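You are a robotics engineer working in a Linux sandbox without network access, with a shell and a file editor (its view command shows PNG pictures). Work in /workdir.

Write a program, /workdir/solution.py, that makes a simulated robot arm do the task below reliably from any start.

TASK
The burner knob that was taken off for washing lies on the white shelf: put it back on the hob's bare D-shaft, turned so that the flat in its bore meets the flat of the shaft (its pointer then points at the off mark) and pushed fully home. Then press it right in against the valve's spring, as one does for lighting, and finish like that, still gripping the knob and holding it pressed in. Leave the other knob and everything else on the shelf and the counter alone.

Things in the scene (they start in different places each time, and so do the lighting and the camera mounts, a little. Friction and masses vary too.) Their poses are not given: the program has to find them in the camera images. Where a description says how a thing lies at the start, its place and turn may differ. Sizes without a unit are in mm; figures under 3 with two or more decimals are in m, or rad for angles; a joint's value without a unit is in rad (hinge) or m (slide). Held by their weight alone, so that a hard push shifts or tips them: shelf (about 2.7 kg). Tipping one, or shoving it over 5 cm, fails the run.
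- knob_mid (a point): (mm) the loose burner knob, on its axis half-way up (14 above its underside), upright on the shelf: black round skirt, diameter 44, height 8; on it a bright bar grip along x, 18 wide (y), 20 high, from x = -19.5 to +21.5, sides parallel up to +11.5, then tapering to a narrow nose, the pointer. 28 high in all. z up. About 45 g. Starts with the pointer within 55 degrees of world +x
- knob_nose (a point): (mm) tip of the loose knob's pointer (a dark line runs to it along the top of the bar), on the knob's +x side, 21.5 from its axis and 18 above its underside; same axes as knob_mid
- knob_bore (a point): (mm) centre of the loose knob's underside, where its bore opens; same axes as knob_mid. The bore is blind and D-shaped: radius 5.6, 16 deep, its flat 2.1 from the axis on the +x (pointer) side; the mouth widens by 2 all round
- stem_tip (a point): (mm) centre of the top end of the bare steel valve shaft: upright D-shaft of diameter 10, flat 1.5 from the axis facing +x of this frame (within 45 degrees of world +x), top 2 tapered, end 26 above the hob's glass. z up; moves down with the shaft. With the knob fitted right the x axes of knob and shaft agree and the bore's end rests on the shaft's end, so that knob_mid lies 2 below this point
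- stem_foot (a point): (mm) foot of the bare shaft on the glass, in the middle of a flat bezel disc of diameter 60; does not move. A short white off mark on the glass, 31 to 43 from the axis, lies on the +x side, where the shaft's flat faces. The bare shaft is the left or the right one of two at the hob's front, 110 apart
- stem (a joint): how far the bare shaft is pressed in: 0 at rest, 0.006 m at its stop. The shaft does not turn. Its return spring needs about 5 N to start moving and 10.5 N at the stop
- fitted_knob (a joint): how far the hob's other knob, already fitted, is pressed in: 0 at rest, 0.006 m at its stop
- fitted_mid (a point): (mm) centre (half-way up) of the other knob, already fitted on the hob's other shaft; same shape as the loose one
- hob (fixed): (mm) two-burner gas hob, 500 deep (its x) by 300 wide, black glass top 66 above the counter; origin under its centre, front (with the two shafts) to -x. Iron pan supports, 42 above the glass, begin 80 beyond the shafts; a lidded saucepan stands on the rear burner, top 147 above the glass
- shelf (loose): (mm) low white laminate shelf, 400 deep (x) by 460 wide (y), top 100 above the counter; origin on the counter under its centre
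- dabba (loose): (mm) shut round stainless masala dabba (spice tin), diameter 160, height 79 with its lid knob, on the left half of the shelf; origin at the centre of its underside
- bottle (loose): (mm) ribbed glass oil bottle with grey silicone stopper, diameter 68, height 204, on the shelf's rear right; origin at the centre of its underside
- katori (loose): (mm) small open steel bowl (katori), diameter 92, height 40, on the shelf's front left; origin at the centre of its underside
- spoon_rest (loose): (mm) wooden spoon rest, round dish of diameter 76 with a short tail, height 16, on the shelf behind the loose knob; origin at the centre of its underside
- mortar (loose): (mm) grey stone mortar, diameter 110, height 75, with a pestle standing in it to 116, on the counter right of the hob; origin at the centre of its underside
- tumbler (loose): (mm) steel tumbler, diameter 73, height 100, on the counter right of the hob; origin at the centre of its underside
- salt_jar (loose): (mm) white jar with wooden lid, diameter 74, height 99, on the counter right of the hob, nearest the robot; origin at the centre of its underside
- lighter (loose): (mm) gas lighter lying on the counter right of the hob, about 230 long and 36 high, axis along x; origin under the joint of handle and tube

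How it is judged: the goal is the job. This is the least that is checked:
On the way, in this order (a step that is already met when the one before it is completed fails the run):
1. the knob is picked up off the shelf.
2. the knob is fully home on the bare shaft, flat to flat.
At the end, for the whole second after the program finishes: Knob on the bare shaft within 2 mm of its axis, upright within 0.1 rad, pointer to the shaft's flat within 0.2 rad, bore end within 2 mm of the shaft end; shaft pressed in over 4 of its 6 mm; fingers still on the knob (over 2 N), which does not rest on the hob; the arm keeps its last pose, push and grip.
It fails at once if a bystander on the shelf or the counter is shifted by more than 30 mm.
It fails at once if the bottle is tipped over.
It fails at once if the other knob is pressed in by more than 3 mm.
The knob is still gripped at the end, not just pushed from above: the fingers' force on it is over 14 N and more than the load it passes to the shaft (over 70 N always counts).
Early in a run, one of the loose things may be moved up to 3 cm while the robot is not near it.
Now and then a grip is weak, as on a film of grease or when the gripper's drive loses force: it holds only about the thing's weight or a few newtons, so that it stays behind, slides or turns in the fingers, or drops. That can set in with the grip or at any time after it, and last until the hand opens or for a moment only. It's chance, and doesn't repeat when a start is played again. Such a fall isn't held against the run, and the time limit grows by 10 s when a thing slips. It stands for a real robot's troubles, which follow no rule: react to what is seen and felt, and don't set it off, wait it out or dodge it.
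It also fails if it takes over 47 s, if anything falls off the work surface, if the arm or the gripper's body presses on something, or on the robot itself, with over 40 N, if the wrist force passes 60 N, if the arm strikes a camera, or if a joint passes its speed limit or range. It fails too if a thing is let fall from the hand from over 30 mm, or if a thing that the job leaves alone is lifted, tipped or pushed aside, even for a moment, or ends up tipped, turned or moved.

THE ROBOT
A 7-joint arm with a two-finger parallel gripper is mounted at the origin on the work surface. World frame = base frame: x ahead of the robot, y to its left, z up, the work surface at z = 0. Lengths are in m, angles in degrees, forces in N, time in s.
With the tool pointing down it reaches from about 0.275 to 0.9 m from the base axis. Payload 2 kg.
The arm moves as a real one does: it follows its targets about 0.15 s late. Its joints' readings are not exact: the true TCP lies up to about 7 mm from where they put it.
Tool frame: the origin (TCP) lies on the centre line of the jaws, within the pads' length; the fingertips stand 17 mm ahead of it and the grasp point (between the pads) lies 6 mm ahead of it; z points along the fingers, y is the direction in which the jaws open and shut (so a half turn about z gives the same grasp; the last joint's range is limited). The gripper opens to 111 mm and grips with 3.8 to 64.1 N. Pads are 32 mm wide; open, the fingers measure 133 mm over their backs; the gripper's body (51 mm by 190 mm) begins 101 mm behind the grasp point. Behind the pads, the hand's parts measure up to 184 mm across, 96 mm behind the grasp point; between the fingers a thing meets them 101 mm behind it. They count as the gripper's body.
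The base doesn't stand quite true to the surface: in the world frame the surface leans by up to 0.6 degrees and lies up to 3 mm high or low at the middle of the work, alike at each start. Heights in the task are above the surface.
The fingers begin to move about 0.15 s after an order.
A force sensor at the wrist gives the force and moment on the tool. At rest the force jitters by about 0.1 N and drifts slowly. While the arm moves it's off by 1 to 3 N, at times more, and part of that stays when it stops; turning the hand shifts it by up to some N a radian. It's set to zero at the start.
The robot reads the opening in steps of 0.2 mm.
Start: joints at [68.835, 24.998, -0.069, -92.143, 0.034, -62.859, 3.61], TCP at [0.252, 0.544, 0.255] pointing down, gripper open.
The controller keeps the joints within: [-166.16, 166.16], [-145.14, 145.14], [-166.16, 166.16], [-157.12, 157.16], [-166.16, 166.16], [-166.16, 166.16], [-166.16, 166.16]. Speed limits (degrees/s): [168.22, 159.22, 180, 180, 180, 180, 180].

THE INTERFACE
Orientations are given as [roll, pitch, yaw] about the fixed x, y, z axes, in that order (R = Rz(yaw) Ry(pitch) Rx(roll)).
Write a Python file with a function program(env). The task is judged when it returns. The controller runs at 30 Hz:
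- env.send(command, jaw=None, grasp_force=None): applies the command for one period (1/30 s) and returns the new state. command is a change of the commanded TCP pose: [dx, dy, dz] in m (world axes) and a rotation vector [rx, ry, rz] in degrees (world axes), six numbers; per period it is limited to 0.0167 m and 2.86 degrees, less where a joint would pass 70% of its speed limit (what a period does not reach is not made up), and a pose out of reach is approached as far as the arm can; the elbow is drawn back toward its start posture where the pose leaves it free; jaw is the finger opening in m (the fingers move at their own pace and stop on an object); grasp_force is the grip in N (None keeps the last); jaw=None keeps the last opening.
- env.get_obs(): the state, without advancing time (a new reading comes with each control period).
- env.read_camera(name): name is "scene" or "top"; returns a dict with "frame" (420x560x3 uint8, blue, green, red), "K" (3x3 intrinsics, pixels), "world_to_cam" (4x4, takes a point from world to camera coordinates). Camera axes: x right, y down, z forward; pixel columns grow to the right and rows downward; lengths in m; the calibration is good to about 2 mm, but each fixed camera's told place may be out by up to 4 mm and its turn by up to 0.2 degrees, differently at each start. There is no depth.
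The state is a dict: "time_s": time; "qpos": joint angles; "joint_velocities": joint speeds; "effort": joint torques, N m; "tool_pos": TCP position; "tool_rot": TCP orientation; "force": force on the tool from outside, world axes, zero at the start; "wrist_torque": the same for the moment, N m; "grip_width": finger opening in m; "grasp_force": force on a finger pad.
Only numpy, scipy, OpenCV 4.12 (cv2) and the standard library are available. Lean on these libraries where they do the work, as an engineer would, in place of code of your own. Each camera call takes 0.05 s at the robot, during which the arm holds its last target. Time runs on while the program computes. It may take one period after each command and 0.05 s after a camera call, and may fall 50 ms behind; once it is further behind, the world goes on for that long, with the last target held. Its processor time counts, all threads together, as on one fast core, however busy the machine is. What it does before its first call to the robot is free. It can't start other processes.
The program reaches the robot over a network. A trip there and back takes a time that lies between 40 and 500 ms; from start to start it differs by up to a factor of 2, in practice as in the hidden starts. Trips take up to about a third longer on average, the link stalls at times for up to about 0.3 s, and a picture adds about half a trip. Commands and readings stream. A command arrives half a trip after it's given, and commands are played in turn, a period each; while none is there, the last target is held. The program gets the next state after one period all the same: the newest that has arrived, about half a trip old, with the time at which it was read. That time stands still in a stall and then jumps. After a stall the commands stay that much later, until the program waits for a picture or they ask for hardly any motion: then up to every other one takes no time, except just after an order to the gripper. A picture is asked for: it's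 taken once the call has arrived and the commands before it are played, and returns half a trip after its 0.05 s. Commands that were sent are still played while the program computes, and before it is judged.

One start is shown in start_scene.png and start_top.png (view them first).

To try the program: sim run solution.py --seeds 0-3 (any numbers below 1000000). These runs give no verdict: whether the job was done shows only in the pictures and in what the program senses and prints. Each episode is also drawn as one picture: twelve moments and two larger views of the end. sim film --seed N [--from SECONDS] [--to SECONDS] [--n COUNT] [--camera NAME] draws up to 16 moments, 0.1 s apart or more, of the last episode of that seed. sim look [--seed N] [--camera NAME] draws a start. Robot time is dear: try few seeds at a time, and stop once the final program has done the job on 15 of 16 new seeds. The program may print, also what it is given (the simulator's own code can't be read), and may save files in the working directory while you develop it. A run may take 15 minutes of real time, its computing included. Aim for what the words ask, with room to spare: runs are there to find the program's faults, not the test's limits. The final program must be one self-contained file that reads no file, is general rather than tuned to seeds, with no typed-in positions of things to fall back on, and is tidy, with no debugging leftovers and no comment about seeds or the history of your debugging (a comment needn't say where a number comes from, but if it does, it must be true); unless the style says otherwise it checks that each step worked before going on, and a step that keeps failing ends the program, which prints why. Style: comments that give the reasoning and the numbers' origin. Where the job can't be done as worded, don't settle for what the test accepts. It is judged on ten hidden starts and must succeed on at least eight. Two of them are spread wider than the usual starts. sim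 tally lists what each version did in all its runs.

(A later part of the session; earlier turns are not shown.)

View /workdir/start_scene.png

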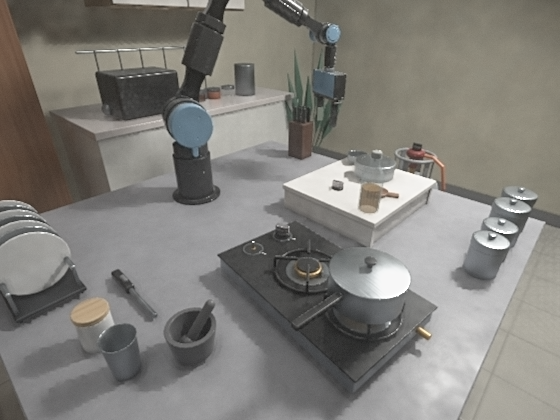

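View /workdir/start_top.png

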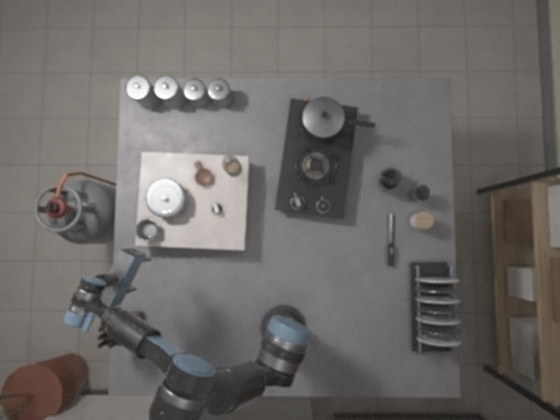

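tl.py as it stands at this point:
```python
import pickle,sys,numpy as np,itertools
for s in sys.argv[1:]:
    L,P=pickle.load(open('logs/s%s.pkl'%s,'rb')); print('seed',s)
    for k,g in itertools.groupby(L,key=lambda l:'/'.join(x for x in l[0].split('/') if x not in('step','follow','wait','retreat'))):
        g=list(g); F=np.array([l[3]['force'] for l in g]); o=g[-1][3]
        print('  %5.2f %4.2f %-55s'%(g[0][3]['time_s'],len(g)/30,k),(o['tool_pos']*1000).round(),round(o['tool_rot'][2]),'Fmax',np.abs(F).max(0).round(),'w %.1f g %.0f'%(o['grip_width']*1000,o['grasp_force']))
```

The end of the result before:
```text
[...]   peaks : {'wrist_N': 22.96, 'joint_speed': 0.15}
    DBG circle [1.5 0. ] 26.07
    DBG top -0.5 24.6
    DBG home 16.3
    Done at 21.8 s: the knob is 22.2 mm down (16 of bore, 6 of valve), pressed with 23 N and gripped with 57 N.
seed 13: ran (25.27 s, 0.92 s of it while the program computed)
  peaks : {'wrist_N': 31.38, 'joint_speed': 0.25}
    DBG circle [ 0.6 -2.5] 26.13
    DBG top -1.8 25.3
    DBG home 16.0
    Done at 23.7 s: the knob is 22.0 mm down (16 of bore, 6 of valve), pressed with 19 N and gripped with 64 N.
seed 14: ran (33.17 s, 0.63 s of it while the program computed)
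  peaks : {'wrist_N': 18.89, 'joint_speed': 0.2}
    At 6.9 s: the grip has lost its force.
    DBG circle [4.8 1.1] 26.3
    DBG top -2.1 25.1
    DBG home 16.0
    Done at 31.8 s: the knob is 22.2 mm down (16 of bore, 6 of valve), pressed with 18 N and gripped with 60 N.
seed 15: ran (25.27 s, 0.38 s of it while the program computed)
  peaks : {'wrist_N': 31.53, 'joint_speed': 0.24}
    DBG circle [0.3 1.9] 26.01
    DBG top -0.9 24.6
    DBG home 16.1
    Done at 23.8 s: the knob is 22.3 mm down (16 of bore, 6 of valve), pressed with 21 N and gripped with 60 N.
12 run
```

```bash
cd /workdir; python3 tl.py 7 | cut -c1-130; python3 - <<'E'
import pickle,numpy as np
np.set_printoptions(linewidth=200,suppress=True,precision=1,floatmode='fixed')
for s,rs in {5:[(6.4,7.4),(16.1,17)],14:[(6.4,14)],7:[(13.9,15),(27.4,28.4)]}.items():
    L,P=pickle.load(open('logs/s%s.pkl'%s,'rb'))
    for a,b in rs:
        print(s)
        for l in [l for l in L if a<l[3]['time_s']<b][::1 if b-a<2 else 8]:
            o=l[3];print('%.2f'%o['time_s'],l[0][-25:],o['tool_pos']*1000,o['force'],o['wrist_torque']*1000,'%.1f %.1f'%(o['grip_width']*1000,o['grasp_force']))
E
```

```text
seed 7
   0.81 0.03 reach_seen_knob/set_jaw                                 [252. 544. 255.] 65 Fmax [0. 0. 0.] w 111.1 g 0
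   0.84 1.93 reach_seen_knob/travel/move                             [484. 219. 238.] -13 Fmax [3. 4. 2.] w 50.1 g 0
   2.77 0.40 reach_seen_knob/move                                    [515. 175. 234.] -24 Fmax [1. 5. 1.] w 50.1 g 0
   3.49 0.67 reach_seen_knob/lower_fingers/move                      [516. 174. 156.] -24 Fmax [2. 5. 2.] w 50.1 g 0
   4.17 0.30 reach_seen_knob/lower_fingers/settle                    [515. 175. 134.] -24 Fmax [2. 4. 1.] w 50.1 g 0
   4.47 0.03 grasp/set_jaw                                           [515. 175. 134.] -24 Fmax [0. 3. 0.] w 50.1 g 0
   4.50 0.43 grasp/wait_for_jaw                                      [516. 175. 134.] -24 Fmax [1. 3. 0.] w 23.2 g 0
   4.92 1.37 grasp/touch                                             [516. 175. 124.] -24 Fmax [ 5.  4. 20.] w 22.0 g 10
   6.30 0.03 grasp/grip/set_jaw                                      [516. 175. 124.] -24 Fmax [ 7.  3. 26.] w 22.0 g 13
   6.33 0.37 grasp/grip                                              [517. 175. 124.] -24 Fmax [10.  4. 41.] w 17.9 g 61
   6.70 0.33 feel_for_shaft/carry/rise_to/move                       [515. 174. 126.] -24 Fmax [ 2.  4. 12.] w 17.9 g 28
   7.03 1.07 feel_for_shaft/carry                                    [518.  33. 150.] 11 Fmax [2. 4. 2.] w 17.9 g 28
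   8.10 0.57 feel_for_shaft/move                                     [519.  10. 128.] 18 Fmax [1. 3. 1.] w 17.9 g 28
   8.67 0.33 feel_for_shaft/feel_side/settle                         [518.   9. 109.] 18 Fmax [1. 3. 1.] w 17.9 g 28
   9.00 1.17 feel_for_shaft/feel_side/touch                          [522.  -3. 109.] 18 Fmax [1. 2. 1.] w 17.9 g 28
  10.17 0.27 feel_for_shaft/feel_side                                [522.  -3. 109.] 18 Fmax [2. 7. 1.] w 17.9 g 28
  10.43 1.03 feel_for_shaft/move                                     [483. -15. 110.] 18 Fmax [2. 3. 1.] w 17.9 g 28
  11.37 0.53 feel_for_shaft/feel_side/settle                         [491. -40. 110.] 18 Fmax [1. 3. 1.] w 17.9 g 28
  11.93 2.50 feel_for_shaft/feel_side/touch                          [509. -35. 109.] 18 Fmax [2. 3. 1.] w 17.9 g 28
  14.49 0.27 feel_for_shaft/feel_side                                [512. -34. 109.] 18 Fmax [2. 3. 0.] w 17.9 g 28
  14.87 0.43 set_down/carry/rise_to/move                             [508. -35. 116.] 18 Fmax [1. 2. 2.] w 17.9 g 28
  15.29 0.67 set_down/carry                                          [526.   8. 149.] 18 Fmax [1. 4. 1.] w 17.9 g 28
  15.97 0.57 set_down/move                                           [535.  31. 128.] 18 Fmax [1. 3. 1.] w 17.9 g 28
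  16.54 0.37 set_down/settle                                         [534.  31. 108.] 18 Fmax [1. 2. 1.] w 17.9 g 28
  16.91 2.23 set_down/touch                                          [535.  31.  90.] 18 Fmax [ 2.  3. 21.] w 17.9 g 32
  19.14 0.03 set_down/set_jaw                                        [535.  31.  90.] 18 Fmax [ 2.  1. 21.] w 17.9 g 30
  19.18 0.40 set_down/wait_for_jaw                                   [535.  30.  90.] 18 Fmax [ 3.  6. 29.] w 32.9 g 9
  19.57 0.27 reach_known_knob/lower_fingers/move                     [535.  31.  90.] 18 Fmax [ 1.  5. 12.] w 33.9 g 1
  19.83 0.33 reach_known_knob/lower_fingers/settle                   [535.  32. 100.] 18 Fmax [1. 2. 1.] w 33.9 g 0
  20.17 0.03 grasp/set_jaw                                           [535.  32. 100.] 18 Fmax [0. 2. 0.] w 33.9 g 0
  20.21 0.37 grasp/wait_for_jaw                                      [535.  31. 100.] 18 Fmax [1. 2. 0.] w 23.2 g 0
  20.57 1.33 grasp/touch                                             [535.  31.  90.] 18 Fmax [ 2.  2. 18.] w 22.0 g 9
  21.91 0.03 grasp/grip/set_jaw                                      [535.  31.  90.] 18 Fmax [ 2.  1. 21.] w 22.0 g 11
  21.94 0.37 grasp/grip                                              [535.  31.  90.] 18 Fmax [ 4.  2. 28.] w 17.6 g 65
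  22.31 0.50 feel_for_shaft/carry/rise_to/move                       [532.  31. 101.] 18 Fmax [ 2.  2. 15.] w 17.6 g 60
  22.81 0.50 feel_for_shaft/carry                                    [530.  26. 148.] 18 Fmax [1. 3. 1.] w 17.6 g 60
  23.31 0.57 feel_for_shaft/move                                     [519.   9. 137.] 18 Fmax [1. 2. 1.] w 17.6 g 60
  23.88 0.37 feel_for_shaft/feel_side/settle                         [518.   9. 109.] 18 Fmax [1. 3. 1.] w 17.6 g 60
  24.24 1.10 feel_for_shaft/feel_side/touch                          [522.  -3. 109.] 18 Fmax [1. 3. 1.] w 17.6 g 60
  25.34 0.27 feel_for_shaft/feel_side                                [522.  -3. 109.] 18 Fmax [2. 6. 2.] w 17.6 g 60
  25.60 1.03 feel_for_shaft/move                                     [486. -23. 110.] 18 Fmax [1. 2. 2.] w 17.6 g 60
  26.64 0.30 feel_for_shaft/feel_side/settle                         [490. -42. 109.] 18 Fmax [1. 3. 1.] w 17.6 g 60
  26.94 0.93 feel_for_shaft/feel_side/touch                          [501. -38. 109.] 18 Fmax [0. 2. 1.] w 18.1 g 4
  27.86 0.43 set_down/carry/rise_to/move                             [503. -36. 117.] 18 Fmax [1. 3. 2.] w 17.6 g 55
  28.30 0.67 set_down/carry                                          [522.   3. 149.] 18 Fmax [1. 4. 1.] w 17.6 g 55
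  28.97 0.57 set_down/move                                           [535.  31. 131.] 18 Fmax [1. 3. 1.] w 17.6 g 55
  29.53 0.40 set_down/settle                                         [534.  31. 108.] 18 Fmax [1. 3. 1.] w 17.6 g 55
  29.93 1.83 set_down/touch                                          [535.  31.  94.] 18 Fmax [ 0.  2. 14.] w 17.6 g 55
  31.77 0.03 set_down/set_jaw                                        [535.  31.  93.] 18 Fmax [ 1.  0. 17.] w 17.6 g 55
  31.80 0.40 set_down/wait_for_jaw                                   [535.  31.  93.] 18 Fmax [ 3.  3. 23.] w 32.7 g 0
  32.21 0.03 look_again/set_jaw                                      [534.  31.  93.] 18 Fmax [0. 2. 0.] w 33.2 g 0
  32.24 0.93 look_again/rise_to/move                                 [535.  32. 205.] 18 Fmax [1. 3. 2.] w 50.1 g 0
  33.17 1.07 look_again/travel/move                                  [408. 107. 235.] 5 Fmax [2. 3. 2.] w 50.1 g 0
  34.23 0.27 look_again/settle                                       [370. 128. 236.] 1 Fmax [1. 3. 1.] w 50.1 g 0
  35.24 0.03 reach_seen_knob/set_jaw                                 [365. 131. 235.] 0 Fmax [0. 3. 0.] w 50.1 g 0
  35.28 1.07 reach_seen_knob/travel/move                             [510.  40. 234.] 15 Fmax [3. 4. 2.] w 50.1 g 0
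  36.35 0.57 reach_seen_knob/move                                    [531.  29. 196.] 17 Fmax [1. 3. 1.] w 50.1 g 0
  36.92 0.50 reach_seen_knob/lower_fingers/move                      [532.  29. 146.] 17 Fmax [1. 3. 1.] w 50.1 g 0
  37.40 0.30 reach_seen_knob/lower_fingers/settle                    [530.  28. 122.] 17 Fmax [1. 3. 2.] w 50.1 g 0
  37.71 2.03 reach_seen_knob/lower_fingers/touch                     [530.  28. 101.] 17 Fmax [1. 2. 1.] w 50.1 g 0
  39.75 0.03 grasp/set_jaw                                           [530.  28. 101.] 17 Fmax [0. 2. 0.] w 50.1 g 0
  39.78 0.43 grasp/wait_for_jaw                                      [531.  28. 100.] 17 Fmax [0. 2. 1.] w 23.2 g 0
  40.22 1.27 grasp/touch                                             [531.  28.  90.] 17 Fmax [ 2.  3. 20.] w 22.0 g 10
  41.47 0.03 grasp/grip/set_jaw                                      [531.  28.  90.] 17 Fmax [ 3.  1. 23.] w 22.0 g 11
  41.51 0.37 grasp/grip                                              [531.  29.  90.] 17 Fmax [ 5.  3. 29.] w 17.9 g 66
  41.88 0.50 feel_for_shaft/carry/rise_to/move                       [531.  29. 104.] 17 Fmax [ 1.  2. 16.] w 17.9 g 61
  42.38 0.50 feel_for_shaft/carry                                    [531.  28. 150.] 17 Fmax [1. 3. 2.] w 17.9 g 61
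  42.88 0.57 feel_for_shaft/move                                     [519.   9. 148.] 18 Fmax [1. 3. 1.] w 17.9 g 61
  43.36 0.47 feel_for_shaft/feel_side/settle                         [518.   9. 109.] 18 Fmax [1. 2. 2.] w 17.9 g 61
  43.89 1.07 feel_for_shaft/feel_side/touch                          [522.  -3. 109.] 18 Fmax [1. 3. 1.] w 17.9 g 62
  44.96 0.27 feel_for_shaft/feel_side                                [522.  -3. 109.] 18 Fmax [2. 6. 1.] w 17.9 g 61
  45.25 1.03 feel_for_shaft/move                                     [486. -23. 110.] 18 Fmax [1. 4. 2.] w 17.9 g 61
  46.28 0.30 feel_for_shaft/feel_side/settle                         [490. -43. 109.] 18 Fmax [0. 3. 1.] w 17.9 g 61
  46.58 1.33 feel_for_shaft/feel_side/touch                          [507. -36. 109.] 18 Fmax [2. 3. 1.] w 17.9 g 62
  47.86 0.27 feel_for_shaft/feel_side                                [507. -36. 108.] 18 Fmax [5. 4. 1.] w 17.9 g 62
  48.18 0.80 feel_for_shaft/move                                     [525. -65. 110.] 18 Fmax [3. 4. 1.] w 17.9 g 61
  48.98 0.33 feel_for_shaft/feel_side/settle                         [542. -58. 109.] 18 Fmax [1. 3. 1.] w 17.9 g 61
  49.32 0.77 feel_for_shaft/feel_side/touch                          [540. -51. 109.] 18 Fmax [1. 7. 1.] w 17.9 g 60
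  50.08 0.27 feel_for_shaft/feel_side                                [541. -51. 110.] 18 Fmax [ 3. 13.  2.] w 17.9 g 60
  50.34 0.53 feel_for_shaft/move                                     [539. -53. 118.] 18 Fmax [2. 5. 1.] w 17.9 g 60
  50.88 0.53 feel_for_shaft/settle                                   [536. -40. 123.] 18 Fmax [1. 3. 1.] w 17.9 g 60
  51.41 0.77 feel_for_shaft/touch                                    [536. -41. 116.] 18 Fmax [1. 3. 4.] w 17.9 g 60
  52.18 0.50 fit/move                                                [534. -36. 117.] 18 Fmax [1. 4. 6.] w 17.9 g 60
  52.66 0.50 fit/settle                                              [531. -27. 119.] 18 Fmax [0. 3. 1.] w 17.9 g 60
  53.18 1.50 fit/touch                                               [531. -27.  99.] 18 Fmax [1. 2. 5.] w 17.9 g 60
  54.68 0.30 fit/move                                                [531. -27.  98.] 18 Fmax [1. 2. 6.] w 17.9 g 60
  54.98 1.07 fit/press/touch                                         [532. -27.  94.] 18 Fmax [ 2.  2. 18.] w 17.9 g 61
  56.05 0.23 fit/press/move                                          [532. -27.  94.] 18 Fmax [ 3.  1. 22.] w 17.9 g 61
  56.28 0.60 fit/press                                               [532. -27.  94.] 18 Fmax [ 3.  1. 22.] w 17.9 g 61
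5
6.41 grasp/grip/wait [551.5 282.0 124.2] [-0.8 -0.6 20.2] [185.8 872.2 -32.8] 22.0 10.0
6.44 grasp/grip/wait [551.6 282.0 124.2] [-1.0 -0.7 21.3] [148.9 947.1 -40.6] 22.0 10.7
6.47 grasp/grip/wait [551.6 282.1 124.3] [-0.7 -0.6 17.2] [124.6 768.5 -36.5] 22.0 9.0
6.51 grasp/grip/wait [551.7 282.1 124.3] [ 0.4 -0.9 12.0] [ 27.7 515.4 -38.3] 22.0 6.6
6.54 grasp/grip/wait [551.7 282.2 124.3] [1.7 1.9 9.9] [597.8 260.0 -57.6] 20.9 5.8
6.58 grasp/grip/wait [551.8 282.4 124.3] [ 1.7 -0.6 10.1] [ 96.3 152.8 -50.3] 17.9 58.7
6.60 grasp/grip/wait [551.8 282.4 124.3] [ 1.1 -0.3 10.6] [104.1 280.5 -44.2] 17.9 58.8
6.64 grasp/grip/wait [551.8 282.4 124.3] [ 0.9 -0.2 11.1] [165.7 307.0 -41.1] 17.9 58.8
6.66 carry/rise_to/move/follow [551.8 282.4 124.3] [ 1.0 -0.0 11.0] [211.8 332.5 -38.0] 17.9 58.8
6.71 carry/rise_to/move/follow [551.8 282.4 124.3] [ 1.3  0.0 10.4] [225.0 275.4 -42.8] 17.9 58.8
6.74 carry/rise_to/move/follow [551.8 282.4 124.3] [ 1.2  0.2 10.3] [235.4 241.5 -52.2] 17.9 58.8
6.78 carry/rise_to/move/follow [551.8 282.4 124.3] [ 1.5 -0.1 10.1] [207.7 183.1 -32.3] 17.9 35.2
6.80 carry/rise_to/move/follow [551.8 282.4 124.3] [1.3 0.3 9.9] [250.6 179.3 -51.5] 17.9 17.6
6.83 carry/rise_to/move/follow [551.8 282.4 124.3] [1.8 0.1 9.6] [236.1 145.3 -36.6] 18.1 8.9
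6.88 carry/rise_to/move/follow [551.8 282.4 124.3] [2.2 0.1 6.0] [159.5  13.0 -52.4] 18.1 4.1
6.98 carry/rise_to/move/follow [550.2 281.5 126.2] [ 2.3 -0.3 -1.7] [  16.4 -149.5  -52.5] 18.1 2.1
7.02 carry/rise_to/move/follow [549.4 281.0 128.1] [ 2.6 -0.5 -1.6] [ -18.0 -123.0  -44.2] 18.1 2.3
7.05 carry/rise_to/move/follow [549.1 280.8 130.8] [ 2.1 -0.5 -1.1] [  -8.0 -110.7  -48.3] 18.1 2.3
7.08 carry/rise_to/move/follow [549.2 280.9 134.2] [ 1.4 -0.9 -0.9] [ -63.5 -128.0  -42.4] 18.1 2.3
7.11 carry/rise_to/move/follow [549.7 281.1 136.8] [ 1.6 -0.7 -0.3] [ -35.5 -150.1  -63.2] 17.9 2.3
7.15 carry/rise_to/move/follow [550.6 281.5 140.7] [ 1.6 -0.3  0.5] [ -42.7 -154.8  -40.6] 17.9 2.3
7.17 carry/rise_to/move/follow [551.0 281.8 142.7] [ 1.5 -0.0  0.9] [ -22.5 -158.4  -37.8] 17.6 2.0
7.21 set_down/carry/follow [551.4 282.0 144.8] [ 2.0 -0.0  0.9] [ -26.9 -168.5  -41.8] 9.7 0.0
7.25 set_down/carry/follow [551.6 282.1 146.6] [ 2.5 -0.8  1.0] [ -27.9 -143.0  -37.9] 4.2 0.0
7.28 look_again/set_jaw [551.4 282.1 147.5] [ 2.2 -0.8  0.3] [ -34.0 -143.4  -36.8] 2.1 0.0
7.32 again/rise_to/move/follow [551.2 282.1 148.0] [ 2.1 -0.3  0.3] [ -36.3 -126.9  -32.8] 0.9 0.0
7.35 again/rise_to/move/follow [551.0 282.0 148.4] [ 2.3 -0.3  0.0] [ -25.1 -128.9  -37.6] 0.5 0.0
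7.38 again/rise_to/move/follow [550.9 282.0 148.7] [ 2.4 -0.6 -0.1] [ -23.2 -149.8  -41.9] 0.5 0.0
5
16.12 grasp/grip/wait [552.3 278.4 124.2] [-2.5 -0.7 22.6] [ 155.3 1176.4   11.6] 22.0 11.2
16.14 grasp/grip/wait [552.3 278.4 124.2] [-2.5 -0.7 22.3] [ 129.7 1178.2   15.7] 22.0 11.0
16.18 grasp/grip/wait [552.3 278.4 124.2] [-2.2 -0.7 20.1] [ 129.5 1083.0   14.1] 22.0 9.9
16.22 grasp/grip/wait [552.3 278.4 124.3] [-1.5 -0.7 18.1] [145.2 970.8   2.3] 22.0 9.1
16.25 grasp/grip/wait [552.4 278.6 124.3] [-0.0  2.4 14.8] [836.6 541.3 -45.2] 20.9 7.3
16.28 grasp/grip/wait [552.6 278.7 124.3] [ 0.5  0.5 12.4] [344.0 460.8 -32.2] 17.9 61.9
16.30 grasp/grip/wait [552.6 278.7 124.3] [ 0.8 -0.5 13.1] [ 59.0 405.4 -37.7] 17.9 62.0
16.35 grasp/grip/wait [552.6 278.7 124.3] [ 0.3 -0.0 12.5] [233.2 443.9 -42.2] 17.9 62.0
16.38 carry/rise_to/move/follow [552.6 278.7 124.3] [ 0.3  0.1 12.8] [235.8 454.5 -38.7] 17.9 62.0
16.40 carry/rise_to/move/follow [552.6 278.7 124.3] [ 0.3  0.1 12.6] [240.2 455.6 -45.6] 17.9 62.0
16.45 carry/rise_to/move/follow [552.6 278.7 124.3] [ 0.4  0.1 12.7] [241.0 460.8 -27.4] 17.9 62.0
16.48 carry/rise_to/move/follow [552.6 278.7 124.3] [ 1.3 -0.1 12.1] [224.6 334.1 -24.9] 17.9 28.5
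16.52 carry/rise_to/move/follow [552.6 278.7 124.3] [ 1.3 -0.0 11.6] [206.7 259.4 -43.0] 17.9 12.9
16.55 carry/rise_to/move/follow [552.7 278.7 124.3] [ 1.4 -0.0 11.1] [185.2 179.6 -31.0] 18.1 7.8
16.57 carry/rise_to/move/follow [552.7 278.7 124.3] [ 1.8  0.2 10.5] [204.6 161.4 -39.5] 18.1 6.4
16.61 carry/rise_to/move/follow [552.6 278.7 124.4] [2.8 0.0 4.4] [ 147.8 -162.1  -51.1] 18.1 2.8
16.64 carry/rise_to/move/follow [552.3 278.5 124.6] [ 2.3  0.3 -0.1] [  59.0 -147.0  -51.4] 18.1 0.8
16.66 carry/rise_to/move/follow [552.0 278.3 124.9] [ 2.2  0.0 -0.3] [  51.8 -150.3  -63.5] 18.1 1.0
16.70 carry/rise_to/move/follow [551.1 277.8 126.4] [ 2.1 -0.3 -1.2] [  21.9 -116.9  -53.7] 18.1 1.6
16.73 carry/rise_to/move/follow [550.7 277.5 128.6] [ 2.2 -0.4 -1.2] [  -9.6 -120.4  -50.4] 18.1 2.3
16.77 carry/rise_to/move/follow [550.7 277.4 132.4] [ 1.2 -0.3 -0.7] [-24.2 -96.9 -28.4] 18.1 3.0
16.82 carry/rise_to/move/follow [551.3 277.7 136.8] [ 1.4 -0.5  0.5] [ -36.3 -101.1  -26.9] 17.9 3.1
16.85 set_down/carry/follow [552.0 278.1 140.1] [ 2.2 -0.4 -0.2] [ -11.9 -135.1  -47.5] 17.9 3.1
16.88 set_down/carry/follow [552.5 278.4 142.9] [ 2.7 -0.2  0.0] [  12.5 -142.0  -43.6] 17.4 2.1
16.92 set_down/carry/follow [552.9 278.6 145.1] [ 2.5 -0.7  0.6] [ -25.9 -173.1  -54.1] 9.5 0.0
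16.94 set_down/carry/follow [553.1 278.6 146.4] [2.3 0.2 0.6] [ -11.9 -157.5  -55.9] 5.6 0.0
16.98 look_again/set_jaw [553.0 278.6 147.8] [ 3.0 -0.3  0.5] [ -25.1 -141.7  -38.9] 2.3 0.0
14
6.41 el_for_shaft/carry/follow [442.6 397.6 149.3] [ 0.1  1.3 -0.3] [42.2 10.0 -3.7] 17.9 59.5
6.67 el_for_shaft/carry/follow [454.6 319.7 150.4] [0.3 1.9 0.0] [-10.1  -4.3  -6.0] 17.9 59.5
6.99 set_down/carry/follow [468.1 226.6 150.4] [-2.0  1.2 -0.3] [-2.5 -6.7 -7.2] 17.6 55.0
7.27 set_down/carry/follow [474.2 186.4 150.9] [-0.3 -1.9 -0.9] [-145.2  -19.2   -1.8] 17.6 55.0
7.53 set_down/carry/follow [466.9 234.1 150.5] [-0.5 -0.3 -0.2] [-64.3  -8.7  -8.0] 17.6 55.0
7.78 set_down/carry/follow [456.2 302.4 150.4] [-0.9  1.8 -0.2] [89.3  4.3  6.3] 17.6 55.0
8.06 set_down/carry/follow [445.0 377.0 150.6] [-0.4  1.0 -0.6] [ -4.9 -18.9   3.8] 17.6 55.0
8.33 set_down/move/follow [433.6 443.4 149.4] [-0.8  1.3 -0.1] [102.3  25.3   5.6] 17.6 55.0
8.60 set_down/settle/wait [433.3 458.5 148.7] [-0.5  0.1 -0.4] [-11.5   9.9  -3.3] 17.6 55.0
8.85 set_down/settle/wait [434.3 458.7 143.7] [-0.4  0.4 -0.7] [-5.6  9.8  4.4] 17.6 55.0
9.13 set_down/touch [434.1 459.0 143.1] [-0.2  0.6 -0.6] [-2.3 -2.3 10.1] 17.6 55.0
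9.39 set_down/touch [434.1 459.2 141.4] [-0.6  0.4 -0.9] [ 2.8 -4.3 -0.4] 17.6 55.0
9.65 set_down/touch [434.0 459.1 139.0] [-0.4  0.4 -0.1] [ 7.2 -1.7  7.7] 17.6 55.0
9.93 set_down/touch [434.1 459.2 137.1] [-0.7  0.6 -0.5] [-8.5 -8.6  0.1] 17.6 55.0
10.20 set_down/touch [434.0 459.1 134.2] [-0.4  0.7 -0.6] [  3.2  -0.0 -10.1] 17.6 55.0
10.46 set_down/touch [434.0 459.1 131.4] [-0.7  0.5 -0.5] [-4.7  1.0  7.7] 17.6 55.0
10.73 set_down/touch [434.0 459.1 128.7] [-0.1  0.3 -0.7] [-0.8 -8.7 -3.9] 17.6 55.0
10.99 et_down/wait_for_jaw/wait [434.7 459.4 127.9] [-1.9 -0.1 13.1] [-97.2 415.3  -7.4] 17.9 10.0
11.26 lower_fingers/move/follow [434.2 459.4 127.6] [-0.4  0.7 -0.1] [ 2.2 -3.5 -2.4] 32.9 0.0
11.53 lower_fingers/settle/wait [433.5 458.6 127.9] [-0.8  0.7 -0.5] [ -6.6 -13.8  -1.3] 33.6 0.0
11.79 lower_fingers/settle/wait [434.0 459.0 133.8] [-0.1  0.1 -0.1] [  0.2 -14.1   6.0] 33.6 0.0
12.06 grasp/wait_for_jaw/wait [434.0 459.1 134.1] [-0.2  0.4 -0.6] [  1.5 -13.1  -6.2] 29.0 0.0
12.32 grasp/touch [434.0 459.1 134.1] [-0.2  0.3 -0.3] [ -9.5 -12.9  -0.5] 22.0 0.0
12.58 grasp/touch [434.6 459.8 133.1] [ 0.1  0.5 -0.2] [ -6.0 -15.1 -15.9] 22.0 0.0
12.86 grasp/touch [434.1 459.2 130.3] [0.1 1.0 0.1] [-9.9 -1.0 -1.7] 22.0 0.0
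13.13 grasp/touch [434.0 459.1 127.1] [-0.1  0.7 -0.1] [-5.6  3.6 -3.4] 22.0 0.0
13.40 grasp/grip/set_jaw [434.0 459.1 125.1] [-3.5 -0.6 16.8] [-71.2 869.9  24.5] 22.0 8.4
13.67 grasp/grip/wait [434.6 459.5 125.1] [-1.1  0.2 10.2] [ 45.3 337.6  -5.6] 17.9 61.1
13.92 carry/rise_to/move/follow [434.6 459.5 125.2] [0.0 1.0 6.2] [218.1  22.8  -9.3] 17.9 60.6
7
13.93 for_shaft/feel_side/touch [504.7 -36.7 109.5] [-0.1 -2.2 -0.8] [-47.3  14.0 -11.9] 17.9 27.9
13.97 for_shaft/feel_side/touch [505.2 -36.6 109.5] [ 0.2 -2.2 -0.8] [-38.8 -11.4 -11.4] 17.9 27.9
14.00 for_shaft/feel_side/touch [505.6 -36.5 109.5] [-0.0 -2.0 -0.8] [-44.7   1.5 -11.6] 17.9 27.9
14.03 for_shaft/feel_side/touch [506.1 -36.3 109.5] [ 0.2 -2.2 -0.8] [-29.8 -20.0 -18.2] 17.9 27.9
14.05 for_shaft/feel_side/touch [506.3 -36.3 109.5] [ 0.3 -2.2 -0.6] [-49.1  -9.1 -17.8] 17.9 27.9
14.10 for_shaft/feel_side/touch [506.9 -36.1 109.5] [ 0.3 -2.1 -0.7] [-43.2 -17.1 -19.8] 17.9 27.9
14.13 for_shaft/feel_side/touch [507.2 -36.0 109.4] [ 0.0 -2.2 -0.5] [-33.7 -15.4 -17.2] 17.9 27.9
14.16 for_shaft/feel_side/touch [507.4 -35.9 109.4] [-0.2 -2.2 -0.6] [-47.4 -12.4 -12.6] 17.9 27.9
14.19 for_shaft/feel_side/touch [507.6 -35.8 109.4] [-0.0 -2.4 -0.3] [-41.0 -12.2 -20.6] 17.9 27.9
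14.23 for_shaft/feel_side/touch [507.8 -35.7 109.3] [-0.2 -2.4 -0.5] [-56.7   1.9 -12.0] 17.9 27.9
14.25 for_shaft/feel_side/touch [507.9 -35.7 109.3] [-0.1 -2.4 -0.5] [-44.0   5.0 -23.4] 17.9 27.9
14.30 for_shaft/feel_side/touch [508.2 -35.5 109.4] [-0.3 -2.4 -0.6] [-46.1   1.1 -15.0] 17.9 27.9
14.33 for_shaft/feel_side/touch [508.5 -35.4 109.4] [-0.2 -2.4 -0.5] [-44.9   0.4 -25.0] 17.9 27.9
14.37 for_shaft/feel_side/touch [508.8 -35.3 109.5] [-0.1 -2.1 -0.9] [-49.7   8.1  -8.8] 17.9 27.9
14.40 for_shaft/feel_side/touch [509.3 -35.2 109.5] [ 0.1 -2.3 -0.3] [-85.1 134.8  -9.1] 17.9 27.9
14.43 for_shaft/feel_side/touch [509.4 -35.1 109.5] [-1.3 -3.0 -0.3] [-185.7  276.9  -17.4] 17.9 27.9
14.47 t/feel_side/touch/retreat [509.5 -35.0 109.4] [-1.6 -2.9 -0.2] [-182.3  347.6  -17.4] 17.9 28.0
14.49 _for_shaft/feel_side/wait [509.6 -34.9 109.4] [-2.2 -2.9 -0.2] [-187.3  405.2  -19.0] 17.9 28.1
14.53 _for_shaft/feel_side/wait [510.0 -34.8 109.3] [-1.9 -2.7 -0.2] [-173.5  433.9  -17.2] 17.9 28.0
14.57 _for_shaft/feel_side/wait [510.3 -34.7 109.2] [-1.7 -2.7 -0.3] [-161.9  440.4  -17.1] 17.9 27.9
14.60 _for_shaft/feel_side/wait [510.7 -34.7 109.2] [-2.1 -2.5 -0.3] [-158.2  438.5  -18.4] 17.9 27.9
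14.63 _for_shaft/feel_side/wait [511.1 -34.6 109.2] [-2.0 -2.8 -0.4] [-174.9  434.7  -15.6] 17.9 27.9
14.67 _for_shaft/feel_side/wait [511.4 -34.5 109.2] [-2.1 -2.5 -0.3] [-162.6  445.2   -6.9] 17.9 27.9
14.70 _for_shaft/feel_side/wait [511.7 -34.4 109.3] [-2.1 -2.7 -0.2] [-173.5  455.4   -5.0] 17.9 27.9
14.73 _for_shaft/feel_side/wait [511.9 -34.3 109.3] [-2.2 -2.8 -0.1] [-170.6  456.2   -1.9] 17.9 27.9
14.87 carry/rise_to/move/follow [512.0 -34.2 109.0] [ 0.3 -2.1 -0.1] [-47.1 -29.7 -20.2] 17.9 27.9
14.89 carry/rise_to/move/follow [511.7 -34.3 108.9] [ 0.3 -2.2 -0.4] [-41.9 -25.3  -5.2] 17.9 27.9
14.92 carry/rise_to/move/follow [511.3 -34.4 108.9] [ 0.4 -2.0  0.1] [-42.4   2.6 -15.1] 17.9 27.9
14.97 carry/rise_to/move/follow [510.5 -34.6 108.9] [ 0.0 -2.4 -0.5] [-48.9   7.4 -24.5] 17.9 27.9
7
27.41 for_shaft/feel_side/touch [494.9 -39.7 109.6] [ 0.3 -2.3 -0.4] [-54.6  -3.5 -10.4] 17.6 59.8
27.43 for_shaft/feel_side/touch [495.0 -39.7 109.5] [-0.1 -2.2 -0.8] [-36.7   2.6 -15.2] 17.6 59.8
27.45 for_shaft/feel_side/touch [495.3 -39.6 109.4] [ 0.0 -2.0 -0.8] [-45.0   1.3 -16.6] 17.6 59.8
27.50 for_shaft/feel_side/touch [495.9 -39.4 109.3] [-0.2 -1.9 -0.7] [-25.1  -2.2 -13.5] 17.6 59.8
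27.53 for_shaft/feel_side/touch [496.4 -39.3 109.3] [-0.2 -2.1 -0.6] [-39.8  -3.2 -14.3] 17.6 59.8
27.57 for_shaft/feel_side/touch [497.0 -39.2 109.2] [-0.2 -2.2 -0.9] [-42.3  -9.7 -12.2] 17.6 59.8
27.60 for_shaft/feel_side/touch [497.4 -39.1 109.2] [-0.2 -2.2 -0.5] [-32.4  -5.0 -12.4] 17.6 59.8
27.64 for_shaft/feel_side/touch [498.1 -38.9 109.2] [-0.0 -2.1 -0.7] [-37.0  -4.7  -9.2] 17.6 59.8
27.68 for_shaft/feel_side/touch [498.6 -38.7 109.2] [ 0.1 -2.5 -0.8] [-36.5 -12.2 -13.2] 17.6 59.8
27.71 for_shaft/feel_side/touch [499.1 -38.5 109.2] [ 0.2 -2.3 -0.3] [-41.4 -10.8 -19.4] 17.6 59.8
27.74 for_shaft/feel_side/touch [499.6 -38.4 109.2] [-0.1 -2.2 -0.4] [-49.2 -10.9 -13.4] 17.9 41.2
27.77 for_shaft/feel_side/touch [500.0 -38.2 109.2] [-0.1 -2.2 -0.5] [-51.2  -5.9  -8.7] 17.9 13.1
27.81 for_shaft/feel_side/touch [500.5 -38.1 109.2] [ 0.0 -2.1 -0.2] [-35.4   1.8 -20.8] 17.9 4.7
27.83 for_shaft/feel_side/touch [500.9 -38.0 109.2] [ 0.1 -2.4  0.1] [-37.9   3.3 -20.9] 18.1 3.6
27.86 carry/rise_to/move/follow [501.2 -37.9 109.3] [ 0.2 -2.3 -0.1] [-52.5   1.4 -21.7] 18.1 3.2
27.86 carry/rise_to/move/follow [501.2 -37.9 109.3] [ 0.2 -2.3 -0.1] [-52.5   1.4 -21.7] 18.1 3.2
27.94 carry/rise_to/move/follow [502.5 -37.4 109.3] [ 0.1 -2.2 -0.8] [-47.0 -15.2 -16.9] 17.6 55.0
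27.98 carry/rise_to/move/follow [503.0 -37.3 109.3] [ 0.3 -2.5 -0.6] [-40.5 -11.8 -18.5] 17.6 55.0
28.01 carry/rise_to/move/follow [503.6 -37.1 109.3] [ 0.4 -2.3 -0.6] [-45.4 -14.3 -13.5] 17.6 55.0
28.03 carry/rise_to/move/follow [503.9 -37.0 109.2] [ 0.3 -2.2 -0.1] [-38.7 -10.5 -30.6] 17.6 55.0
28.07 carry/rise_to/move/follow [504.4 -36.8 109.2] [ 0.2 -2.3 -0.6] [-47.4 -35.4  -7.6] 17.6 55.0
28.11 carry/rise_to/move/follow [504.5 -36.8 109.4] [ 0.0 -2.0 -0.3] [-40.3 -18.1 -29.0] 17.6 55.0
28.13 carry/rise_to/move/follow [504.4 -36.7 109.6] [ 0.0 -2.2 -0.9] [-47.2 -27.1 -12.1] 17.6 55.0
28.18 carry/rise_to/move/follow [504.0 -36.6 110.4] [ 0.1 -2.2 -1.0] [-40.8 -17.0  -4.0] 17.6 55.0
28.21 carry/rise_to/move/follow [503.7 -36.5 111.8] [-0.2 -1.8 -1.1] [-46.7 -11.1 -12.3] 17.6 55.0
28.24 carry/rise_to/move/follow [503.4 -36.3 114.1] [-0.2 -1.4 -1.8] [-49.2   7.6 -12.5] 17.6 55.0
28.27 carry/rise_to/move/follow [503.4 -36.0 117.3] [ 0.7 -0.3 -1.0] [-37.2   3.0 -17.1] 17.6 55.0
28.30 set_down/carry/follow [503.4 -35.8 120.3] [ 1.3 -0.4 -1.0] [-17.0 -14.5  -6.8] 17.6 55.0
28.32 set_down/carry/follow [503.6 -35.8 122.6] [ 0.4 -1.3 -1.3] [-22.7   6.5 -20.6] 17.6 55.0
28.35 set_down/carry/follow [504.0 -35.8 127.6] [ 0.5 -1.7 -0.7] [-18.9  18.6  -8.6] 17.6 55.0
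```

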